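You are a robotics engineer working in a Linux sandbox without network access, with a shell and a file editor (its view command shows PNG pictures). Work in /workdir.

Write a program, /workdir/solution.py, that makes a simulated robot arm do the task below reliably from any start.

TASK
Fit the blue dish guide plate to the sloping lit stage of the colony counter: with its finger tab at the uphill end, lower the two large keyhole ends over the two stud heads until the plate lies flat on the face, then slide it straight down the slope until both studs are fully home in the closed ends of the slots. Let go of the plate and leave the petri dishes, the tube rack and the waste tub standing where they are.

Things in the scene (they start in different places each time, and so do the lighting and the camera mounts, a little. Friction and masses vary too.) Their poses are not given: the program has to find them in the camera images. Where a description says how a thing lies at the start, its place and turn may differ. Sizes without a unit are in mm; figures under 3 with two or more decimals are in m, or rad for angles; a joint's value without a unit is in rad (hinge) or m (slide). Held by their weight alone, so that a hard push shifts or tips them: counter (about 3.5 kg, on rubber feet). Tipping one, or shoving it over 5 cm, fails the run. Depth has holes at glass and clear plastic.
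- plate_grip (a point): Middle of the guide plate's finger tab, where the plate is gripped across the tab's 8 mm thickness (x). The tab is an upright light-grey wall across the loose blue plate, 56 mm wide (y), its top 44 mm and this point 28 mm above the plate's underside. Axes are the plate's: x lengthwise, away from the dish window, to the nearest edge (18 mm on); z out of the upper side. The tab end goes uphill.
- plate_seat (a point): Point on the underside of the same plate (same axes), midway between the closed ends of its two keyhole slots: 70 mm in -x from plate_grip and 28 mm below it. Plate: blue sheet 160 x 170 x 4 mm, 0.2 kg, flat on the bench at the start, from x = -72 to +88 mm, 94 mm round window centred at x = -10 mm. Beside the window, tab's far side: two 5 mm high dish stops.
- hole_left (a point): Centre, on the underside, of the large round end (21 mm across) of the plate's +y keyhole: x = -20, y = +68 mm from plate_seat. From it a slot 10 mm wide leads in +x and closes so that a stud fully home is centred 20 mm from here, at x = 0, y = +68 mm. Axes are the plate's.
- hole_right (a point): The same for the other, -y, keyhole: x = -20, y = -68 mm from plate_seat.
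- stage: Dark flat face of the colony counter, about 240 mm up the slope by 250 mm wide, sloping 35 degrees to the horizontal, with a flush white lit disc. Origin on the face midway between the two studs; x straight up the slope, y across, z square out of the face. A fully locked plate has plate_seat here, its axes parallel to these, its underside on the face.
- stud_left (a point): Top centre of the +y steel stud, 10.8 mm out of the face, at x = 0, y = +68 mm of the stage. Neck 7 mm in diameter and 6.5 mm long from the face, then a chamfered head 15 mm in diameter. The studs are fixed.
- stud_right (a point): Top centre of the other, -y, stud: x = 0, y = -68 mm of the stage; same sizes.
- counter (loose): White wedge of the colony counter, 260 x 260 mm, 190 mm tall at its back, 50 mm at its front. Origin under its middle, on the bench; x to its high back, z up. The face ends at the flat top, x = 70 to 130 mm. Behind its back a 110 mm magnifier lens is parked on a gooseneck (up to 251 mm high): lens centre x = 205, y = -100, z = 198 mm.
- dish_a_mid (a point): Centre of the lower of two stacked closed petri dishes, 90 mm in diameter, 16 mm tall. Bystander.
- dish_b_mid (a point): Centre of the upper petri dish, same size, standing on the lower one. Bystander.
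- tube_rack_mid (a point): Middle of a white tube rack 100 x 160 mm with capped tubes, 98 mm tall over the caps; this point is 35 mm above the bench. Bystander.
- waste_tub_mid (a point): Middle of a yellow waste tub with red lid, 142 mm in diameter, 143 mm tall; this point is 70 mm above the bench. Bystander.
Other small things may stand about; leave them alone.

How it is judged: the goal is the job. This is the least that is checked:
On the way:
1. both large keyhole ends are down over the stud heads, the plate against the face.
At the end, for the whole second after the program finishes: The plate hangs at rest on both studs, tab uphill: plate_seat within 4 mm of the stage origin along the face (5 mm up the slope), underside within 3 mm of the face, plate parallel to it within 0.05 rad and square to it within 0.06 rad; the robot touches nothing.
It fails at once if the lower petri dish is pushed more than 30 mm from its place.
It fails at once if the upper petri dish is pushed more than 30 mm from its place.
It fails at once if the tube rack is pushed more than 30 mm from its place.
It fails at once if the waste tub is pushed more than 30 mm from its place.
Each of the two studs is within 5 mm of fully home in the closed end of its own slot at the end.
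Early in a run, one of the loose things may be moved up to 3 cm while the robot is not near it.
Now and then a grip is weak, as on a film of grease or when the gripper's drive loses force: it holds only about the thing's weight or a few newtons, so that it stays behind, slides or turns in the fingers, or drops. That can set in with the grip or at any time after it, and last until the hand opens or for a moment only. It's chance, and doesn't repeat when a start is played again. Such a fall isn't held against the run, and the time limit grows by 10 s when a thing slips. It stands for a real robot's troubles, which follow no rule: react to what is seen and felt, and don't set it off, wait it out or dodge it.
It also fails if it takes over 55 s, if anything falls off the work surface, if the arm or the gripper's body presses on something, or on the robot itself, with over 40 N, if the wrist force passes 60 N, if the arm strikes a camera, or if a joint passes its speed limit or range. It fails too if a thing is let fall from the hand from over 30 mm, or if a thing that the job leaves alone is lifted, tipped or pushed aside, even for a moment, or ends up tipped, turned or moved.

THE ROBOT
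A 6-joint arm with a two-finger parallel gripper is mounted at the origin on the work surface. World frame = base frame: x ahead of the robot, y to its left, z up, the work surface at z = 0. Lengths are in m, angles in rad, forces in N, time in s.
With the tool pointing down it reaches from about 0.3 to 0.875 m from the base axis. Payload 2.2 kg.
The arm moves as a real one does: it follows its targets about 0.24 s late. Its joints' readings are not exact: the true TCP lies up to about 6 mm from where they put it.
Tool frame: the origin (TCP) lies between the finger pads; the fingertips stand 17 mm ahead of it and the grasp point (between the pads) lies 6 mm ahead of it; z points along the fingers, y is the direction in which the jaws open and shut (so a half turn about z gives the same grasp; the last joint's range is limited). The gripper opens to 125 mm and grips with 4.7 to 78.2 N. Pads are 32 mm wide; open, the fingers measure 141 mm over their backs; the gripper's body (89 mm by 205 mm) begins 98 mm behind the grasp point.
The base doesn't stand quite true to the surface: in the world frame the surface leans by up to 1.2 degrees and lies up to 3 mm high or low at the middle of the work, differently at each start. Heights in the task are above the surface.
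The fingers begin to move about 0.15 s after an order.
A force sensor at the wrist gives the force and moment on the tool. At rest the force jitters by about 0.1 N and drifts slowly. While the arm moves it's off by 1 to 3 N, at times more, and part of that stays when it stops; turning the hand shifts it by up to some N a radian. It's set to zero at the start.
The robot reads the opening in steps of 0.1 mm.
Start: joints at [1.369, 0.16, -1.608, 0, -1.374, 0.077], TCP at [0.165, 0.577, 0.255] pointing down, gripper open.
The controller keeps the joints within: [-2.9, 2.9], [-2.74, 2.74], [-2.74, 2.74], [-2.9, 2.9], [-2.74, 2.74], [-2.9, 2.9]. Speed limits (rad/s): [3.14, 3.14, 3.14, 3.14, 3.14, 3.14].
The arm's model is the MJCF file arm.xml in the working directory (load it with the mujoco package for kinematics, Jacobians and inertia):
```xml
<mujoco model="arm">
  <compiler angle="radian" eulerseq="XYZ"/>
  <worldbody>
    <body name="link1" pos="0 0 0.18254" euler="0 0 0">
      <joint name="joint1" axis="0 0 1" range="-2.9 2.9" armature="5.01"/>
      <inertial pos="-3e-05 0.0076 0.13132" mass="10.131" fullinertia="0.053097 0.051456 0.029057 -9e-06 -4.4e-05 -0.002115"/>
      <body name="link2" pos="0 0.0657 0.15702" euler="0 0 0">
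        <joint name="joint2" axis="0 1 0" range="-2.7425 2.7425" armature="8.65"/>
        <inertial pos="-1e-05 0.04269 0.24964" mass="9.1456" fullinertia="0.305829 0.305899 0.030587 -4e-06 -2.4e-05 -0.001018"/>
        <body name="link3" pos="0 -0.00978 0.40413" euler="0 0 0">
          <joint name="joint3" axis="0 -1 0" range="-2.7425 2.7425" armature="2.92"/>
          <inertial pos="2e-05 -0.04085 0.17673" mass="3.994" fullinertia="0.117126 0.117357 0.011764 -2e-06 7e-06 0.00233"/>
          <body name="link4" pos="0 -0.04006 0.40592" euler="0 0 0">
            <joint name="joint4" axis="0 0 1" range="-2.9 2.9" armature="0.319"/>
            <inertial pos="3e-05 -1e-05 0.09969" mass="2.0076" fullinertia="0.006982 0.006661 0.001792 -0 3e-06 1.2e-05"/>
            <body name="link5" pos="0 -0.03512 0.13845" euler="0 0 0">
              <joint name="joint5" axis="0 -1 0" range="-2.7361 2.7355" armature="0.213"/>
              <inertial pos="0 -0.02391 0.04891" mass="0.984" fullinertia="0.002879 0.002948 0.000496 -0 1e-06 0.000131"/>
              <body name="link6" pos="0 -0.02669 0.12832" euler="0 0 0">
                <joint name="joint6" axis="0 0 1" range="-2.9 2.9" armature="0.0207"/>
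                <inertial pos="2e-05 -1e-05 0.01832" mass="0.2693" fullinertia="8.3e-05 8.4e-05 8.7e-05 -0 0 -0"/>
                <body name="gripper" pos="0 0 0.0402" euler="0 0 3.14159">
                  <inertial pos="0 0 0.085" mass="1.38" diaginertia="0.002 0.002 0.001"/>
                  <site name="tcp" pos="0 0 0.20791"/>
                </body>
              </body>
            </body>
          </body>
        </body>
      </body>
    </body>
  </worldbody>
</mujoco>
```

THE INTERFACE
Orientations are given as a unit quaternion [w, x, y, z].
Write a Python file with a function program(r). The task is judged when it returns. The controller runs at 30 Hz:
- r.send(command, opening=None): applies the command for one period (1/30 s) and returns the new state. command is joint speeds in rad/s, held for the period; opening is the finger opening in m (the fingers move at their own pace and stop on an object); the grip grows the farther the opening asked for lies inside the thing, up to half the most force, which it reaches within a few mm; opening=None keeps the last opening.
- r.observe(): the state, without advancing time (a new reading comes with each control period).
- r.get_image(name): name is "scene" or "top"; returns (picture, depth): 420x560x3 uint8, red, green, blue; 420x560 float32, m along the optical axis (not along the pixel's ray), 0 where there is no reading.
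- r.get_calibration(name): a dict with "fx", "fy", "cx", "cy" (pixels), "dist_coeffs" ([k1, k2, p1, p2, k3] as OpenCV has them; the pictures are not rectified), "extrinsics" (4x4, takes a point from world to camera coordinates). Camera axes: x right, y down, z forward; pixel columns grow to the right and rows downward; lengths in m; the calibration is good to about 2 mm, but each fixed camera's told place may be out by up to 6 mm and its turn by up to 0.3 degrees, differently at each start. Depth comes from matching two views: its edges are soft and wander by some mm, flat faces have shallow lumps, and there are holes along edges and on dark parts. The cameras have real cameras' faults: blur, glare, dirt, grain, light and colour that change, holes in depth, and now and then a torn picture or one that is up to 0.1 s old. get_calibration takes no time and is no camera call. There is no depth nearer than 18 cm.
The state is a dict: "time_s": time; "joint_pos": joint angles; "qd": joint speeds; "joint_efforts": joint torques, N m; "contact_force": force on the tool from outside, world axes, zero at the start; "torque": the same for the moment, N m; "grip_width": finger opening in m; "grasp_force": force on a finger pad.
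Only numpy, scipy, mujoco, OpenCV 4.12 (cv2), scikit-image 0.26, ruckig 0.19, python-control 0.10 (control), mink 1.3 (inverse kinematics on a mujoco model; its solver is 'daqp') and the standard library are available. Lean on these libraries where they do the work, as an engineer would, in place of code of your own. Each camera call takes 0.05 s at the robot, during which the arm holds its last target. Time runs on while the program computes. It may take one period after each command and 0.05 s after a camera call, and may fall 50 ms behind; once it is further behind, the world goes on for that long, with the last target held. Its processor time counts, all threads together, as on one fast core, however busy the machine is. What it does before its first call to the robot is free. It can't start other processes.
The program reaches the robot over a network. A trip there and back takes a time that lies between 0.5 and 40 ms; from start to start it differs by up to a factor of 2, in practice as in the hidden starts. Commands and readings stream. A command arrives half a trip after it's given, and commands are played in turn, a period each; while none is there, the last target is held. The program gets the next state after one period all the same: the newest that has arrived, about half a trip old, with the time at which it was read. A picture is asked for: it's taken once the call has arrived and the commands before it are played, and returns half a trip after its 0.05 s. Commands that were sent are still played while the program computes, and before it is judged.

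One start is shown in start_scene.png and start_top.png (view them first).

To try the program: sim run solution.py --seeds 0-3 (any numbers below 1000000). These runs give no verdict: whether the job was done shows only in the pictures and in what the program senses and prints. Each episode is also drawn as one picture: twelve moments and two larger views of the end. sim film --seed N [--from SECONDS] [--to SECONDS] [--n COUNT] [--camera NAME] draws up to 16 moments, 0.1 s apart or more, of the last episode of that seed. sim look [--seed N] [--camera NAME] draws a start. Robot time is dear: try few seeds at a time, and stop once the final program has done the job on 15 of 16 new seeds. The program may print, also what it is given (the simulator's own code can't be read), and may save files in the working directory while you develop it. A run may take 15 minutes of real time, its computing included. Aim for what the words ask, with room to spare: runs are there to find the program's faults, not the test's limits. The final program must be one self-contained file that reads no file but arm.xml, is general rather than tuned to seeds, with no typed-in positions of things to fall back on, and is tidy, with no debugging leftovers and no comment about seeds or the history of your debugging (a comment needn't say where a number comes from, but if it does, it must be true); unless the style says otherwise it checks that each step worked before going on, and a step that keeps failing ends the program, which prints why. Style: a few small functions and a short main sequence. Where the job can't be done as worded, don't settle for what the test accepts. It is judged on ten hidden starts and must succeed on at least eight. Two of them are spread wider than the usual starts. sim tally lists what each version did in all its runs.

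View /workdir/start_scene.png

View /workdir/start_top.png

```bash
cd /workdir; ls -la; sim --help; sim run --help; sim look --help; sim film --help; nproc
```

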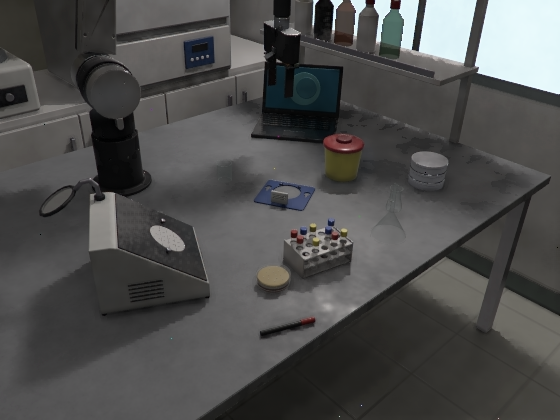

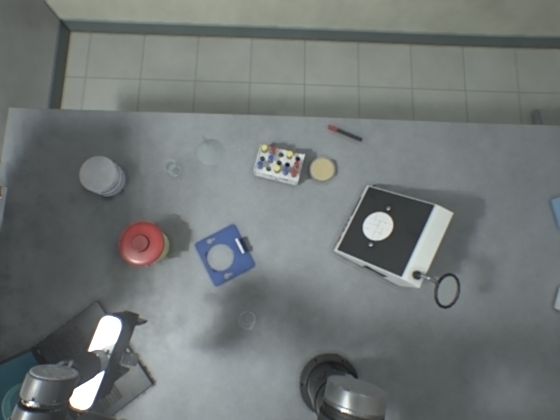

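```text
total 468
drwxr-xr-x  3 agent agent   4096 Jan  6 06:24 .
drwxr-xr-x 23 root  root    4096 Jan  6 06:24 ..
-rw-r--r--  1 agent agent   2096 Jan  1  1970 arm.xml
drwxr-xr-x  2 agent agent   4096 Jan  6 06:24 pics
-rw-r--r--  1 agent agent 230098 Jan  1  1970 start_scene.png
-rw-r--r--  1 agent agent 226694 Jan  1  1970 start_top.png
usage: sim [-h] {run,look,film,tally} ...

positional arguments:
  {run,look,film,tally}

options:
  -h, --help            show this help message and exit
usage: sim run [-h] [--seeds SEEDS] [--film] program

positional arguments:
  program

options:
  -h, --help     show this help message and exit
  --seeds SEEDS
  --film
usage: sim look [-h] [--seed SEED] [--camera CAMERA]

options:
  -h, --help       show this help message and exit
  --seed SEED
  --camera CAMERA
usage: sim film [-h] [--seed SEED] [--from START] [--to STOP] [--n N]
                [--camera CAMERA]

options:
  -h, --help       show this help message and exit
  --seed SEED
  --from START
  --to STOP
  --n N
  --camera CAMERA
4
```

```bash
cd /workdir; mkdir -p data; cat > cap.py <<'E'
import numpy as np, pickle, time, os
def program(r):
    d={'st':r.observe()}
    for c in ('scene','top'):
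        d[c+'_cal']=r.get_calibration(c); d[c]=[]
    for i in range(6):
        for c in ('scene','top'):
            d[c].append(r.get_image(c))
    print(r.observe()); print(d['top_cal'],d['scene_cal'])
    n=len(os.listdir('data'))
    pickle.dump(d,open('data/c%d_%d.pkl'%(n,os.getpid()),'wb'))
E
time sim run cap.py --seeds 0-7; ls -la data pics
```

```text
seed 0: ran (1.91 s)
  peaks (forces smoothed over 0.04 s; joint_speed as a share of its limit): {'wrist_N': 0.12, 'joint_speed': 0.0}
  printed:
    {'time_s': 0.6083, 'joint_pos': array([ 1.3686977 ,  0.16016149, -1.61805156,  0.00236411, -1.37345892,
            0.07667554]), 'qd': array([-0.0013466 ,  0.00316047, -0.00201564,  0.00073043,  0.00061257,
            0.00036906]), 'joint_efforts': array([ -0.05712975, -44.9137557 ,  30.07263047,  -1.77434208,
            -0.10704225,   0.12606058]), 'contact_force': array([ 0.08862032, -0.01537604,  0.1363609 ]), 'torque': array([ 0.00430814, -0.00661713, -0.00290334]), 'grasp_force': 0.0, 'grip_width': 0.125056}
    {'fx': 372.89000000000004, 'fy': 372.89000000000004, 'cx': 279.5, 'cy': 209.5, 'dist_coeffs': array([-0.05,  0.06,  0.  ,  0.  ,  0.  ]), 'extrinsics': array([[-0.00730016, -0.99992682, -0.00964675,  0.1811725 ],
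           [-0.98352522,  0.00892227, -0.18055066,  0.59747904],
           [ 0.18062352,  0.00816978, -0.98351838,  1.23078765],
           [ 0.        ,  0.        ,  0.        ,  1.        ]])} {'fx': 539.5833333333334, 'fy': 539.5833333333334, 'cx': 279.5, 'cy': 209.5, 'dist_coeffs': array([0., 0., 0., 0., 0.]), 'extrinsics': array([[ 0.68703248,  0.7265556 ,  0.01016518, -0.53874182],
           [ 0.38226154, -0.34949933, -0.85541004, -0.07064779],
           [-0.61795023,  0.59158023, -0.51785165,  1.851314  ],
           [ 0.        ,  0.        ,  0.        ,  1.        ]])}
seed 1: ran (1.91 s)
  peaks (forces smoothed over 0.04 s; joint_speed as a share of its limit): {'wrist_N': 0.17, 'joint_speed': 0.0}
  printed:
    {'time_s': 0.6083, 'joint_pos': array([ 1.3688691 ,  0.16010006, -1.60780729,  0.00248744, -1.37414887,
            0.076712  ]), 'qd': array([ 0.00257897,  0.00274054, -0.00404708, -0.00405419,  0.00384373,
           -0.00511669]), 'joint_efforts': array([-6.44492305e-01, -4.37893083e+01,  3.39343191e+01, -1.93396180e+00,
           -7.31662720e-03,  7.92349351e-02]), 'contact_force': array([ 0.07557791,  0.03546922, -0.14928865]), 'torque': array([-0.00233644, -0.00515007, -0.00176076]), 'grasp_force': 0.0, 'grip_width': 0.125056}
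    {'fx': 372.89000000000004, 'fy': 372.89000000000004, 'cx': 279.5, 'cy': 209.5, 'dist_coeffs': array([-0.05,  0.06,  0.  ,  0.  ,  0.  ]), 'extrinsics': array([[-2.02224395e-02, -9.99792951e-01, -2.26014565e-03,
             2.02671267e-01],
           [-9.85030207e-01,  2.03108133e-02, -1.71181078e-01,
             5.90443252e-01],
           [ 1.71191540e-01, -1.23538726e-03, -9.85236992e-01,
             1.25991458e+00],
           [ 0.00000000e+00,  0.00000000e+00,  0.00000000e+00,
             1.00000000e+00]])} {'fx': 539.5833333333334, 'fy': 539.5833333333334, 'cx': 279.5, 'cy': 209.5, 'dist_coeffs': array([0., 0., 0., 0., 0.]), 'extrinsics': array([[ 0.69441757,  0.71954872, -0.0058202 , -0.54393852],
           [ 0.35262185, -0.34733449, -0.8689169 , -0.06000483],
           [-0.6272496 ,  0.60133884, -0.49492377,  1.84856912],
           [ 0.        ,  0.        ,  0.        ,  1.        ]])}
seed 2: ran (1.92 s)
  peaks (forces smoothed over 0.04 s; joint_speed as a share of its limit): {'wrist_N': 0.88, 'joint_speed': 0.0}
  printed:
    {'time_s': 0.6167, 'joint_pos': array([ 1.36864373,  0.16661495, -1.6180029 ,  0.00232893, -1.37350178,
            0.07669894]), 'qd': array([-0.0004024 ,  0.00351679, -0.0023929 , -0.00290598, -0.00223956,
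            0.00240595]), 'joint_efforts': array([  0.17203268, -40.47095928,  29.74250835,  -1.76000901,
            -0.19591317,  -0.05236199]), 'contact_force': array([ 0.03000365, -0.22636187, -0.5943403 ]), 'torque': array([-0.00592967, -0.00530967,  0.00974211]), 'grasp_force': 0.0, 'grip_width': 0.125056}
    {'fx': 372.89000000000004, 'fy': 372.89000000000004, 'cx': 279.5, 'cy': 209.5, 'dist_coeffs': array([-0.05,  0.06,  0.  ,  0.  ,  0.  ]), 'extrinsics': array([[ 0.01189622, -0.99985714,  0.01200768,  0.16813628],
           [-0.98222667, -0.01393438, -0.18718066,  0.60239445],
           [ 0.18732124, -0.00956753, -0.98225211,  1.25643311],
           [ 0.        ,  0.        ,  0.        ,  1.        ]])} {'fx': 539.5833333333334, 'fy': 539.5833333333334, 'cx': 279.5, 'cy': 209.5, 'dist_coeffs': array([0., 0., 0., 0., 0.]), 'extrinsics': array([[ 0.68671429,  0.72685225, -0.01045374, -0.5338935 ],
           [ 0.37010783, -0.36197482, -0.85556673, -0.07920497],
           [-0.62565459,  0.58366089, -0.51758699,  1.85478811],
           [ 0.        ,  0.        ,  0.        ,  1.        ]])}
seed 3: ran (1.91 s)
  peaks (forces smoothed over 0.04 s; joint_speed as a share of its limit): {'wrist_N': 0.11, 'joint_speed': 0.0}
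  printed:
    {'time_s': 0.6083, 'joint_pos': array([ 1.36849509,  0.16013698, -1.61809343,  0.00216655, -1.37385156,
            0.07670217]), 'qd': array([-0.00360447,  0.0007743 , -0.00220144,  0.00226664,  0.00068117,
            0.00155864]), 'joint_efforts': array([ 8.95445143e-01, -4.48518840e+01,  3.00846661e+01, -1.66460724e+00,
           -1.37274481e-01,  4.22950012e-02]), 'contact_force': array([ 0.02371574, -0.0195511 ,  0.10555246]), 'torque': array([-0.00861665, -0.01619033,  0.00727307]), 'grasp_force': 0.0, 'grip_width': 0.125056}
    {'fx': 372.89000000000004, 'fy': 372.89000000000004, 'cx': 279.5, 'cy': 209.5, 'dist_coeffs': array([-0.05,  0.06,  0.  ,  0.  ,  0.  ]), 'extrinsics': array([[ 0.0233051 , -0.99967036, -0.0107726 ,  0.18975316],
           [-0.98404601, -0.02103708, -0.17666606,  0.5812295 ],
           [ 0.1763812 ,  0.01471795, -0.9842119 ,  1.25307255],
           [ 0.        ,  0.        ,  0.        ,  1.        ]])} {'fx': 539.5833333333334, 'fy': 539.5833333333334, 'cx': 279.5, 'cy': 209.5, 'dist_coeffs': array([0., 0., 0., 0., 0.]), 'extrinsics': array([[ 0.68443219,  0.7289736 ,  0.01225068, -0.53192838],
           [ 0.39641782, -0.35798886, -0.84539747, -0.1039426 ],
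           [-0.61188683,  0.58347363, -0.53399722,  1.85678955],
           [ 0.        ,  0.        ,  0.        ,  1.        ]])}
seed 4: ran (1.91 s)
  peaks (forces smoothed over 0.04 s; joint_speed as a share of its limit): {'wrist_N': 0.8, 'joint_speed': 0.0}
  printed:
    {'time_s': 0.6083, 'joint_pos': array([ 1.36884528,  0.16643676, -1.61802897,  0.00245802, -1.37357898,
            0.07669798]), 'qd': array([ 0.00127327,  0.00271874, -0.0021159 ,  0.00190766,  0.00035286,
            0.002262  ]), 'joint_efforts': array([ -0.51540191, -39.3888351 ,  30.07148624,  -1.85205523,
            -0.06250837,  -0.04100083]), 'contact_force': array([ 0.22593482, -0.22623078, -0.3816261 ]), 'torque': array([-0.00956973,  0.00636405, -0.00548573]), 'grasp_force': 0.0, 'grip_width': 0.125056}
    {'fx': 372.89000000000004, 'fy': 372.89000000000004, 'cx': 279.5, 'cy': 209.5, 'dist_coeffs': array([-0.05,  0.06,  0.  ,  0.  ,  0.  ]), 'extrinsics': array([[ 0.01291161, -0.99985754, -0.01087111,  0.19301458],
           [-0.98371031, -0.01075211, -0.17943917,  0.60366196],
           [ 0.17929672,  0.01301087, -0.983709  ,  1.25603077],
           [ 0.        ,  0.        ,  0.        ,  1.        ]])} {'fx': 539.5833333333334, 'fy': 539.5833333333334, 'cx': 279.5, 'cy': 209.5, 'dist_coeffs': array([0., 0., 0., 0., 0.]), 'extrinsics': array([[ 0.68070682,  0.73216963, -0.02378805, -0.53299312],
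           [ 0.35559258, -0.3586404 , -0.86309384, -0.03690756],
           [-0.64046245,  0.57905501, -0.50448305,  1.85902894],
           [ 0.        ,  0.        ,  0.        ,  1.        ]])}
seed 5: ran (1.91 s)
  peaks (forces smoothed over 0.04 s; joint_speed as a share of its limit): {'wrist_N': 0.82, 'joint_speed': 0.0}
  printed:
    {'time_s': 0.6083, 'joint_pos': array([ 1.36869107,  0.16657411, -1.61796559,  0.00234239, -1.3738343 ,
            0.07669636]), 'qd': array([-0.00079827,  0.0038385 , -0.00206802, -0.0005371 ,  0.00136058,
           -0.00038544]), 'joint_efforts': array([-6.62678952e-02, -4.05531296e+01,  2.98684896e+01, -1.82247459e+00,
           -1.58884316e-01, -9.05941950e-03]), 'contact_force': array([ 0.0918519 , -0.13865304, -0.41616603]), 'torque': array([-0.01777826,  0.00475816,  0.00113146]), 'grasp_force': 0.0, 'grip_width': 0.125056}
    {'fx': 372.89000000000004, 'fy': 372.89000000000004, 'cx': 279.5, 'cy': 209.5, 'dist_coeffs': array([-0.05,  0.06,  0.  ,  0.  ,  0.  ]), 'extrinsics': array([[-1.59735523e-02, -9.99869618e-01, -2.36498566e-03,
             1.88003042e-01],
           [-9.84243040e-01,  1.61403952e-02, -1.76082726e-01,
             5.85378078e-01],
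           [ 1.76097940e-01, -4.84945956e-04, -9.84372531e-01,
             1.24418686e+00],
           [ 0.00000000e+00,  0.00000000e+00,  0.00000000e+00,
             1.00000000e+00]])} {'fx': 539.5833333333334, 'fy': 539.5833333333334, 'cx': 279.5, 'cy': 209.5, 'dist_coeffs': array([0., 0., 0., 0., 0.]), 'extrinsics': array([[ 0.6850624 ,  0.72793467,  0.02829535, -0.54169908],
           [ 0.38570839, -0.32949383, -0.86177889, -0.08302599],
           [-0.61799559,  0.60128606, -0.50649435,  1.85192609],
           [ 0.        ,  0.        ,  0.        ,  1.        ]])}
seed 6: ran (1.91 s)
  peaks (forces smoothed over 0.04 s; joint_speed as a share of its limit): {'wrist_N': 0.13, 'joint_speed': 0.0}
  printed:
    {'time_s': 0.6083, 'joint_pos': array([ 1.36885193,  0.1601451 , -1.61811481,  0.00245171, -1.37354061,
            0.07669407]), 'qd': array([-0.00101867,  0.00340488,  0.00307946,  0.00123197,  0.00082467,
            0.00051422]), 'joint_efforts': array([-6.04885390e-01, -4.44770694e+01,  3.02029785e+01, -1.81668018e+00,
           -1.21195529e-01,  2.26367685e-02]), 'contact_force': array([ 0.06465318, -0.01669447,  0.06898573]), 'torque': array([-0.02066   , -0.00227487, -0.01012332]), 'grasp_force': 0.0, 'grip_width': 0.125056}
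    {'fx': 372.89000000000004, 'fy': 372.89000000000004, 'cx': 279.5, 'cy': 209.5, 'dist_coeffs': array([-0.05,  0.06,  0.  ,  0.  ,  0.  ]), 'extrinsics': array([[ 0.01037669, -0.99994404, -0.00206137,  0.1699131 ],
           [-0.98829883, -0.00994207, -0.15220572,  0.60581822],
           [ 0.1521767 ,  0.00361664, -0.98834669,  1.25847492],
           [ 0.        ,  0.        ,  0.        ,  1.        ]])} {'fx': 539.5833333333334, 'fy': 539.5833333333334, 'cx': 279.5, 'cy': 209.5, 'dist_coeffs': array([0., 0., 0., 0., 0.]), 'extrinsics': array([[ 0.69081114,  0.72303138, -0.00236457, -0.54541722],
           [ 0.36580902, -0.35232474, -0.86142384, -0.05919004],
           [-0.62366956,  0.59421621, -0.50788126,  1.85538328],
           [ 0.        ,  0.        ,  0.        ,  1.        ]])}
seed 7: ran (1.91 s)
  peaks (forces smoothed over 0.04 s; joint_speed as a share of its limit): {'wrist_N': 0.12, 'joint_speed': 0.0}
  printed:
    {'time_s': 0.6083, 'joint_pos': array([ 1.36863709,  0.16013724, -1.61802882,  0.00224294, -1.37348978,
            0.07670017]), 'qd': array([ 0.00045969,  0.00038046, -0.00149501,  0.00116425,  0.00365599,
            0.00013759]), 'joint_efforts': array([ 4.97686903e-01, -4.52409067e+01,  2.99408598e+01, -1.69767543e+00,
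           -1.67811050e-01, -4.41150902e-02]), 'contact_force': array([ 0.01624593,  0.02460098, -0.00193704]), 'torque': array([ 9.32763019e-03, -1.51798911e-02, -5.40887277e-05]), 'grasp_force': 0.0, 'grip_width': 0.125056}
    {'fx': 372.89000000000004, 'fy': 372.89000000000004, 'cx': 279.5, 'cy': 209.5, 'dist_coeffs': array([-0.05,  0.06,  0.  ,  0.  ,  0.  ]), 'extrinsics': array([[ 0.02866737, -0.99923863, -0.0264639 ,  0.18564959],
           [-0.97883004, -0.02269467, -0.20341265,  0.59975299],
           [ 0.20265719,  0.03173497, -0.97873539,  1.21990551],
           [ 0.        ,  0.        ,  0.        ,  1.        ]])} {'fx': 539.5833333333334, 'fy': 539.5833333333334, 'cx': 279.5, 'cy': 209.5, 'dist_coeffs': array([0., 0., 0., 0., 0.]), 'extrinsics': array([[ 0.70628171,  0.70788799, -0.00779419, -0.54082956],
           [ 0.35415012, -0.3628368 , -0.86193222, -0.06256603],
           [-0.61297948,  0.60600665, -0.5069636 ,  1.8285312 ],
           [ 0.        ,  0.        ,  0.        ,  1.        ]])}
8 run
data:
total 154408
drwxr-xr-x 2 agent agent     4096 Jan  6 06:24 .
drwxr-xr-x 4 agent agent     4096 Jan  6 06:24 ..
-rw-r--r-- 1 agent agent 19759259 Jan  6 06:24 c0_937.pkl
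-rw-r--r-- 1 agent agent 19759259 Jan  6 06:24 c1_930.pkl
-rw-r--r-- 1 agent agent 19759259 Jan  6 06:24 c2_934.pkl
-rw-r--r-- 1 agent agent 19759259 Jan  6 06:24 c3_932.pkl
-rw-r--r-- 1 agent agent 19759259 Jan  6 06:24 c4_3386.pkl
-rw-r--r-- 1 agent agent 19759259 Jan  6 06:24 c5_3383.pkl
-rw-r--r-- 1 agent agent 19759259 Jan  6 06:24 c6_3392.pkl
-rw-r--r-- 1 agent agent 19759259 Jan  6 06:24 c7_3389.pkl

pics:
total 8
drwxr-xr-x 2 agent agent 4096 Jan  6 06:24 .
drwxr-xr-x 4 agent agent 4096 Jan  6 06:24 ..

real	0m14.324s
user	0m0.024s
sys	0m0.000s
```

```bash
cd /workdir; cat > v.py <<'E'
import pickle,glob,numpy as np,cv2
D=[pickle.load(open(f,'rb')) for f in sorted(glob.glob('data/c*.pkl'))]
for c in ('top','scene'):
    ims=[d[c][0][0] for d in D]
    cv2.imwrite(c+'_all.png',np.vstack([np.hstack(ims[i:i+3]+[ims[0]*0]*(3-len(ims[i:i+3]))) for i in (0,3,6)])[...,::-1])
E
python3 v.py
```

View /workdir/top_all.png

View /workdir/scene_all.png

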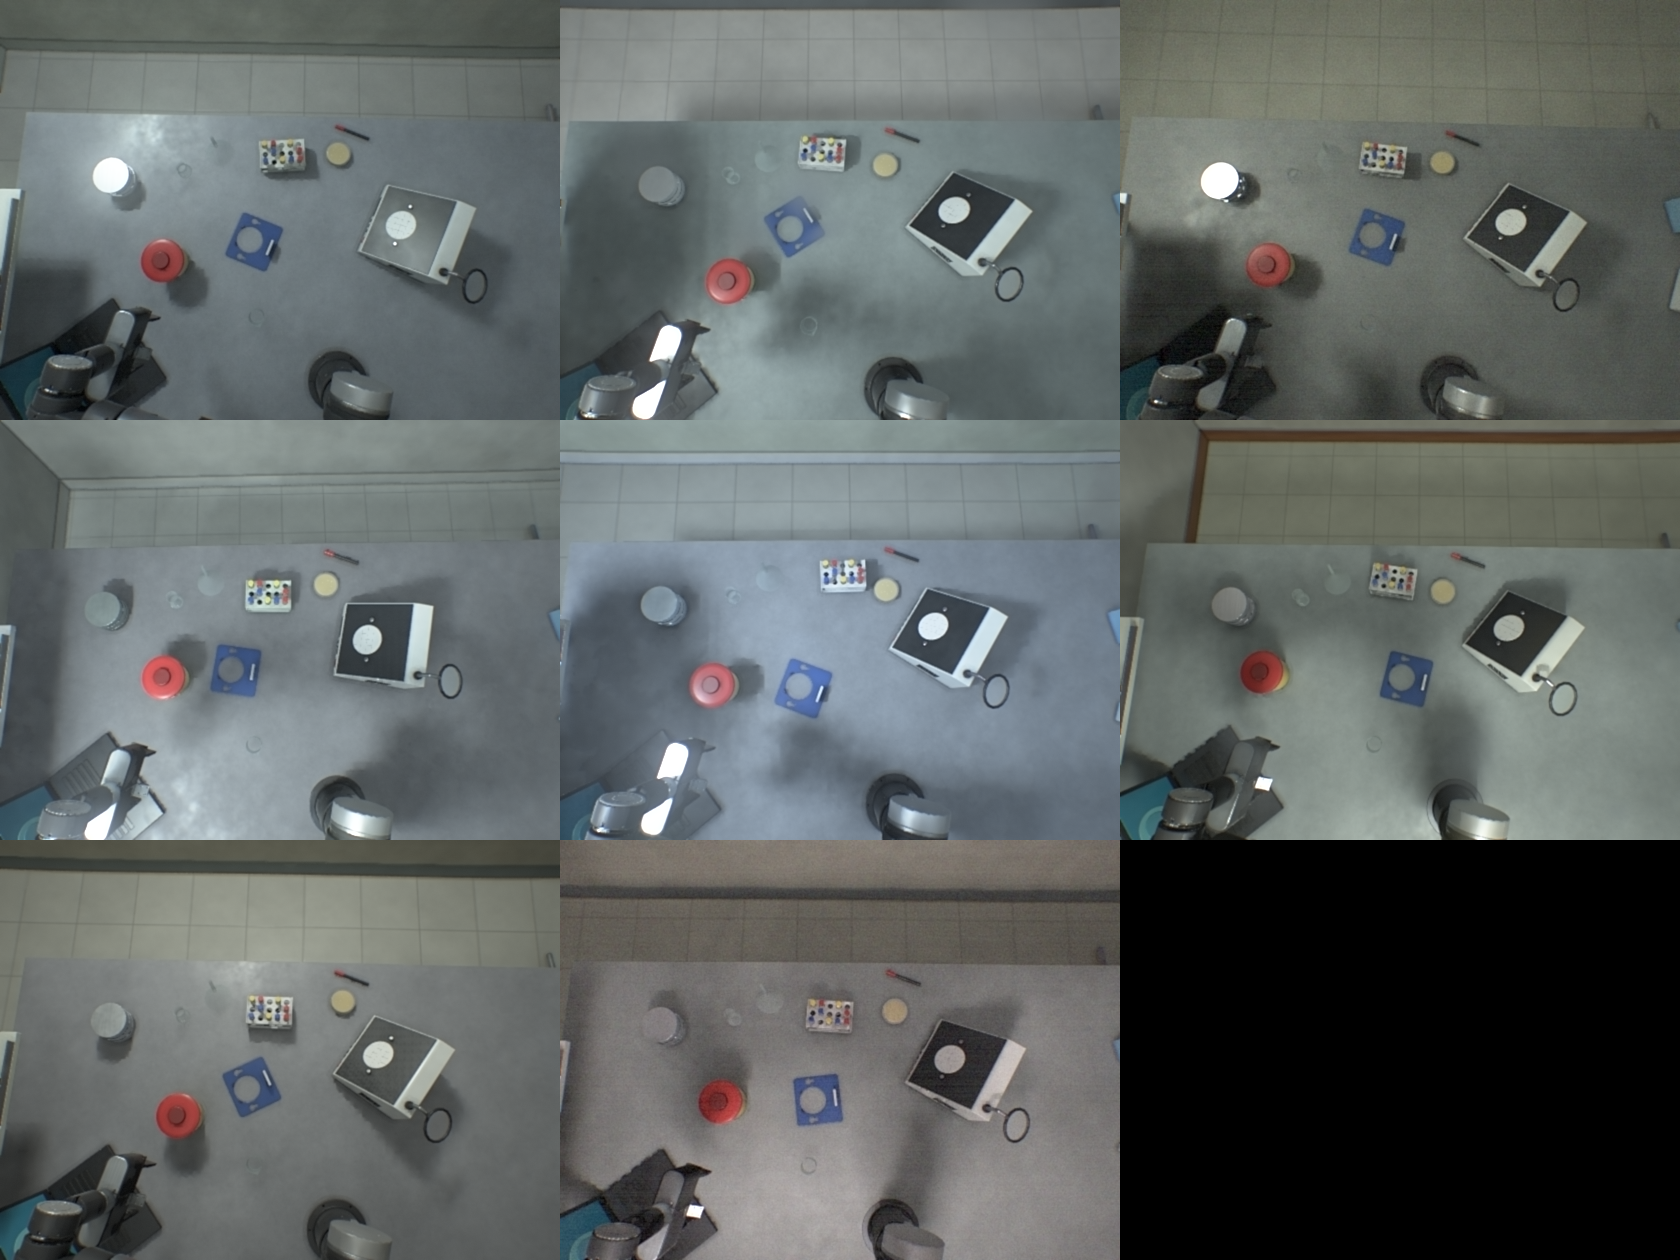

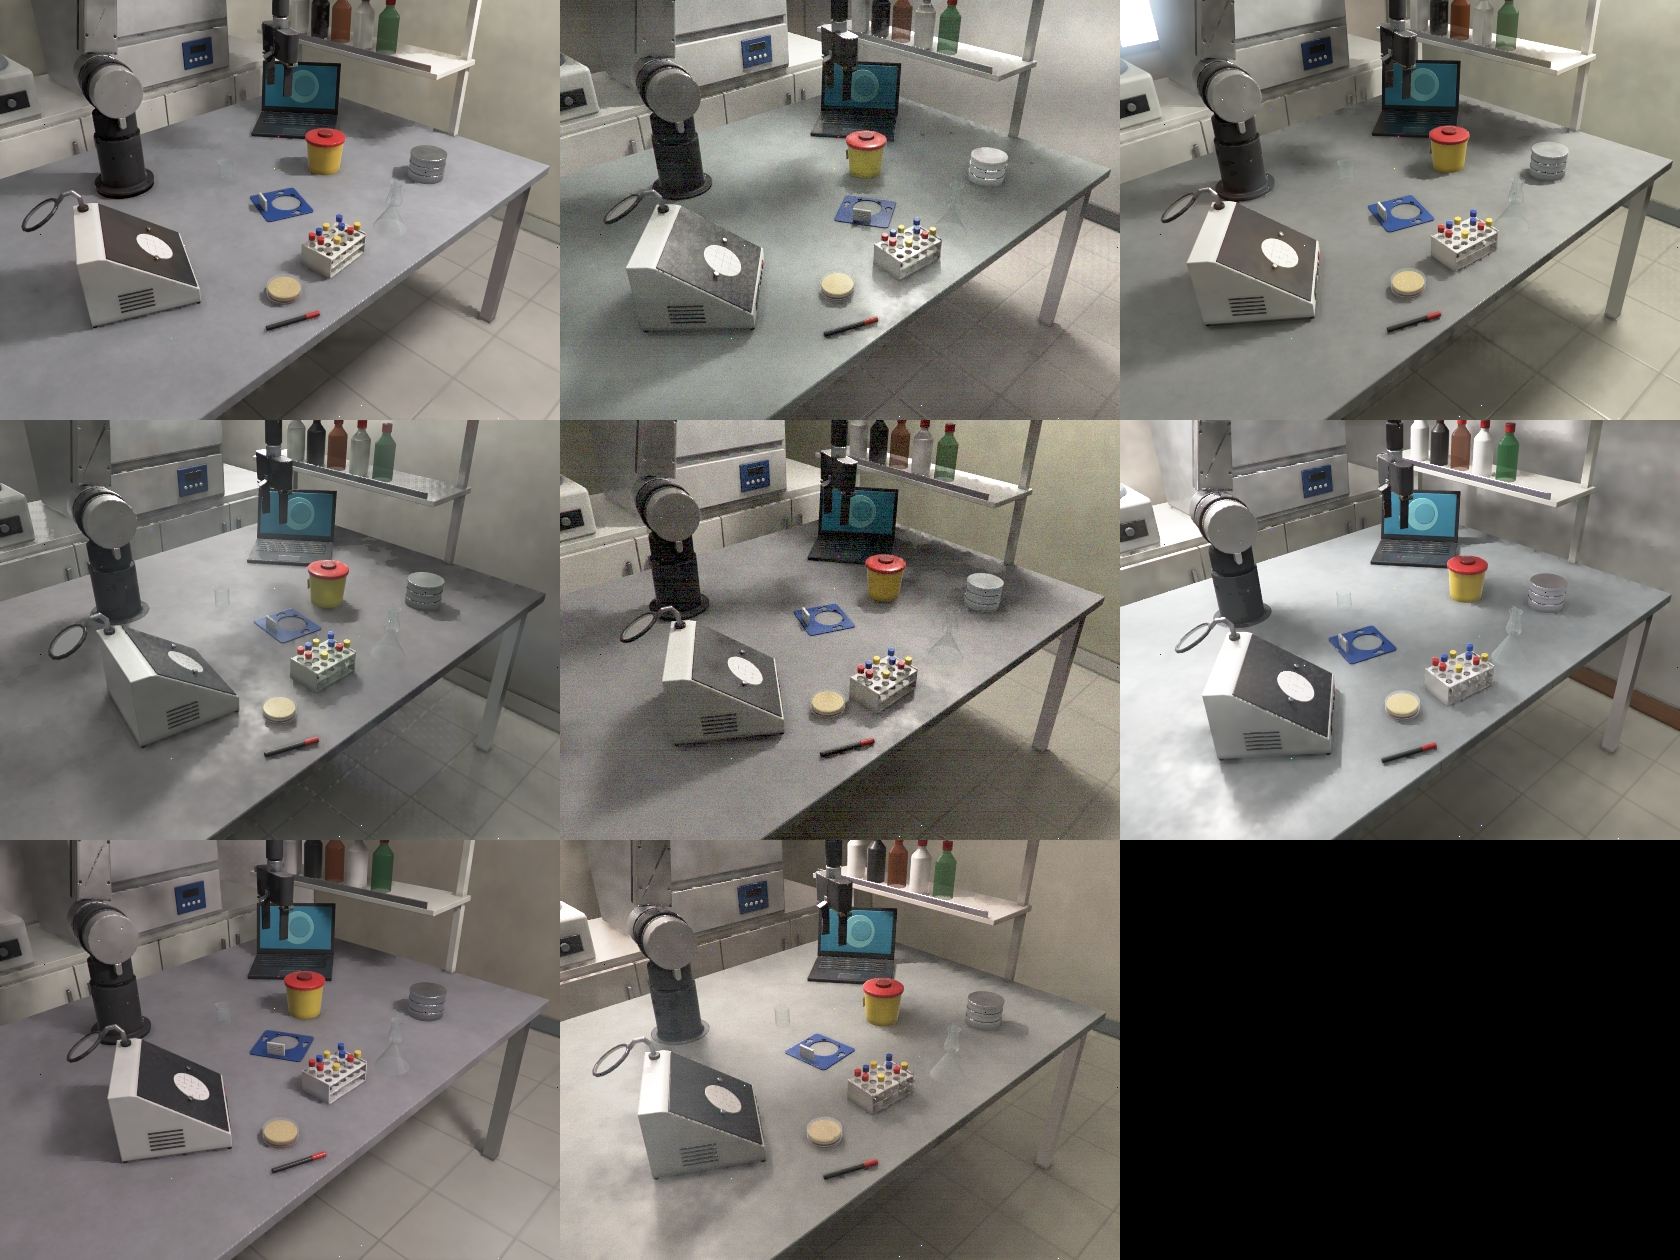

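```bash
cd /workdir; cat > v.py <<'E'
import pickle,glob,numpy as np,cv2
D=[pickle.load(open(f,'rb')) for f in sorted(glob.glob('data/c*.pkl'))]
def cloud(cal,dep):
    K=np.array([[cal['fx'],0,cal['cx']],[0,cal['fy'],cal['cy']],[0,0,1]])
    u,v=np.meshgrid(np.arange(560.),np.arange(420.))
    n=cv2.undistortPoints(np.stack([u,v],-1).reshape(-1,1,2),K,cal['dist_coeffs']).reshape(420,560,2)
    P=np.dstack([n*dep[...,None],dep]);T=np.linalg.inv(cal['extrinsics'])
    return P@T[:3,:3].T+T[:3,3]
rows=[]
for i in (0,4,7):
  d=D[i]
  for c,(x0,y0) in (('top',(200,160)),('scene',(50,180))):
    im=np.mean([f[0] for f in d[c]],0).astype(np.uint8); dep=d[c][0][1]
    z=cloud(d[c+'_cal'],dep)[...,2]
    zc=cv2.applyColorMap((np.clip((z+.02)/.22,0,1)*255).astype(np.uint8),cv2.COLORMAP_TURBO);zc[dep==0]=0
    rows.append(cv2.resize(np.hstack([im[y0:y0+150,x0:x0+290,::-1],zc[y0:y0+150,x0:x0+290]]),None,fx=3.3,fy=3.3,interpolation=cv2.INTER_CUBIC))
cv2.imwrite('a.png',np.vstack(rows[:4]));
print([np.linalg.inv(D[0][c+'_cal']['extrinsics'])[:3,3] for c in('top','scene')])
for d in D:
  for c in('top','scene'):
    a=np.array([f[1] for f in d[c]]); b=np.array([f[0] for f in d[c]]).astype(float)
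    print(c,np.median(a[:,200:300,200:300].std(0)),np.median(b[:,200:300,200:300].std(0)),b.mean((1,2,3)).round(1))
E
python3 v.py
```

View /workdir/a.png

```text
[array([0.34651592, 0.18347532, 1.33801657]), array([ 1.54141867, -0.73283628,  0.91016414])]
top 0.0029502725 0.6871842709362768 [105.7 105.6 105.6 105.5 105.6 105.6]
scene 0.004126017 2.5603819159562025 [126.4 127.  127.2 126.7 126.2 126.2]
top 0.002897182 0.4714045207910317 [117.8 117.8 117.8 117.8 117.8 117.8]
scene 0.0041758358 11.633285577743433 [129.8 128.1 125.9 125.8 128.1 129.9]
top 0.0030422246 2.6246692913372702 [93.7 93.4 94.  94.6 94.7 94.7]
scene 0.004096917 2.2852182001336816 [127.2 127.7 127.7 127.3 126.9 127. ]
top 0.002999621 0.4714045207910317 [122.1 122.1 122.1 122.1 122.1 122.1]
scene 0.004462329 2.943920288775949 [112.  112.5 113.  113.  112.4 112. ]
top 0.0029988824 0.4714045207910317 [132.1 132.1 132.1 132.1 132.2 132.1]
scene 0.0044874754 5.131601439446884 [116.6 115.9 116.3 116.4 117.  116.4]
top 0.0030143077 3.640054944640259 [107.5 107.2 108.6 109.8 109.5 107.9]
scene 0.004508891 5.983774357005413 [142.  141.4 140.1 139.7 140.7 141.9]
top 0.0029340717 0.6871842709362769 [106.6 106.8 106.8 106.6 106.5 106.6]
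scene 0.0042802417 0.816496580927726 [110.8 110.6 110.6 110.8 110.9 110.9]
top 0.003006119 3.624760528488591 [109.7 110.  109.2 108.1 108.4 109.5]
scene 0.004402655 2.5 [127.1 126.9 127.1 127.1 127.  127.1]
```

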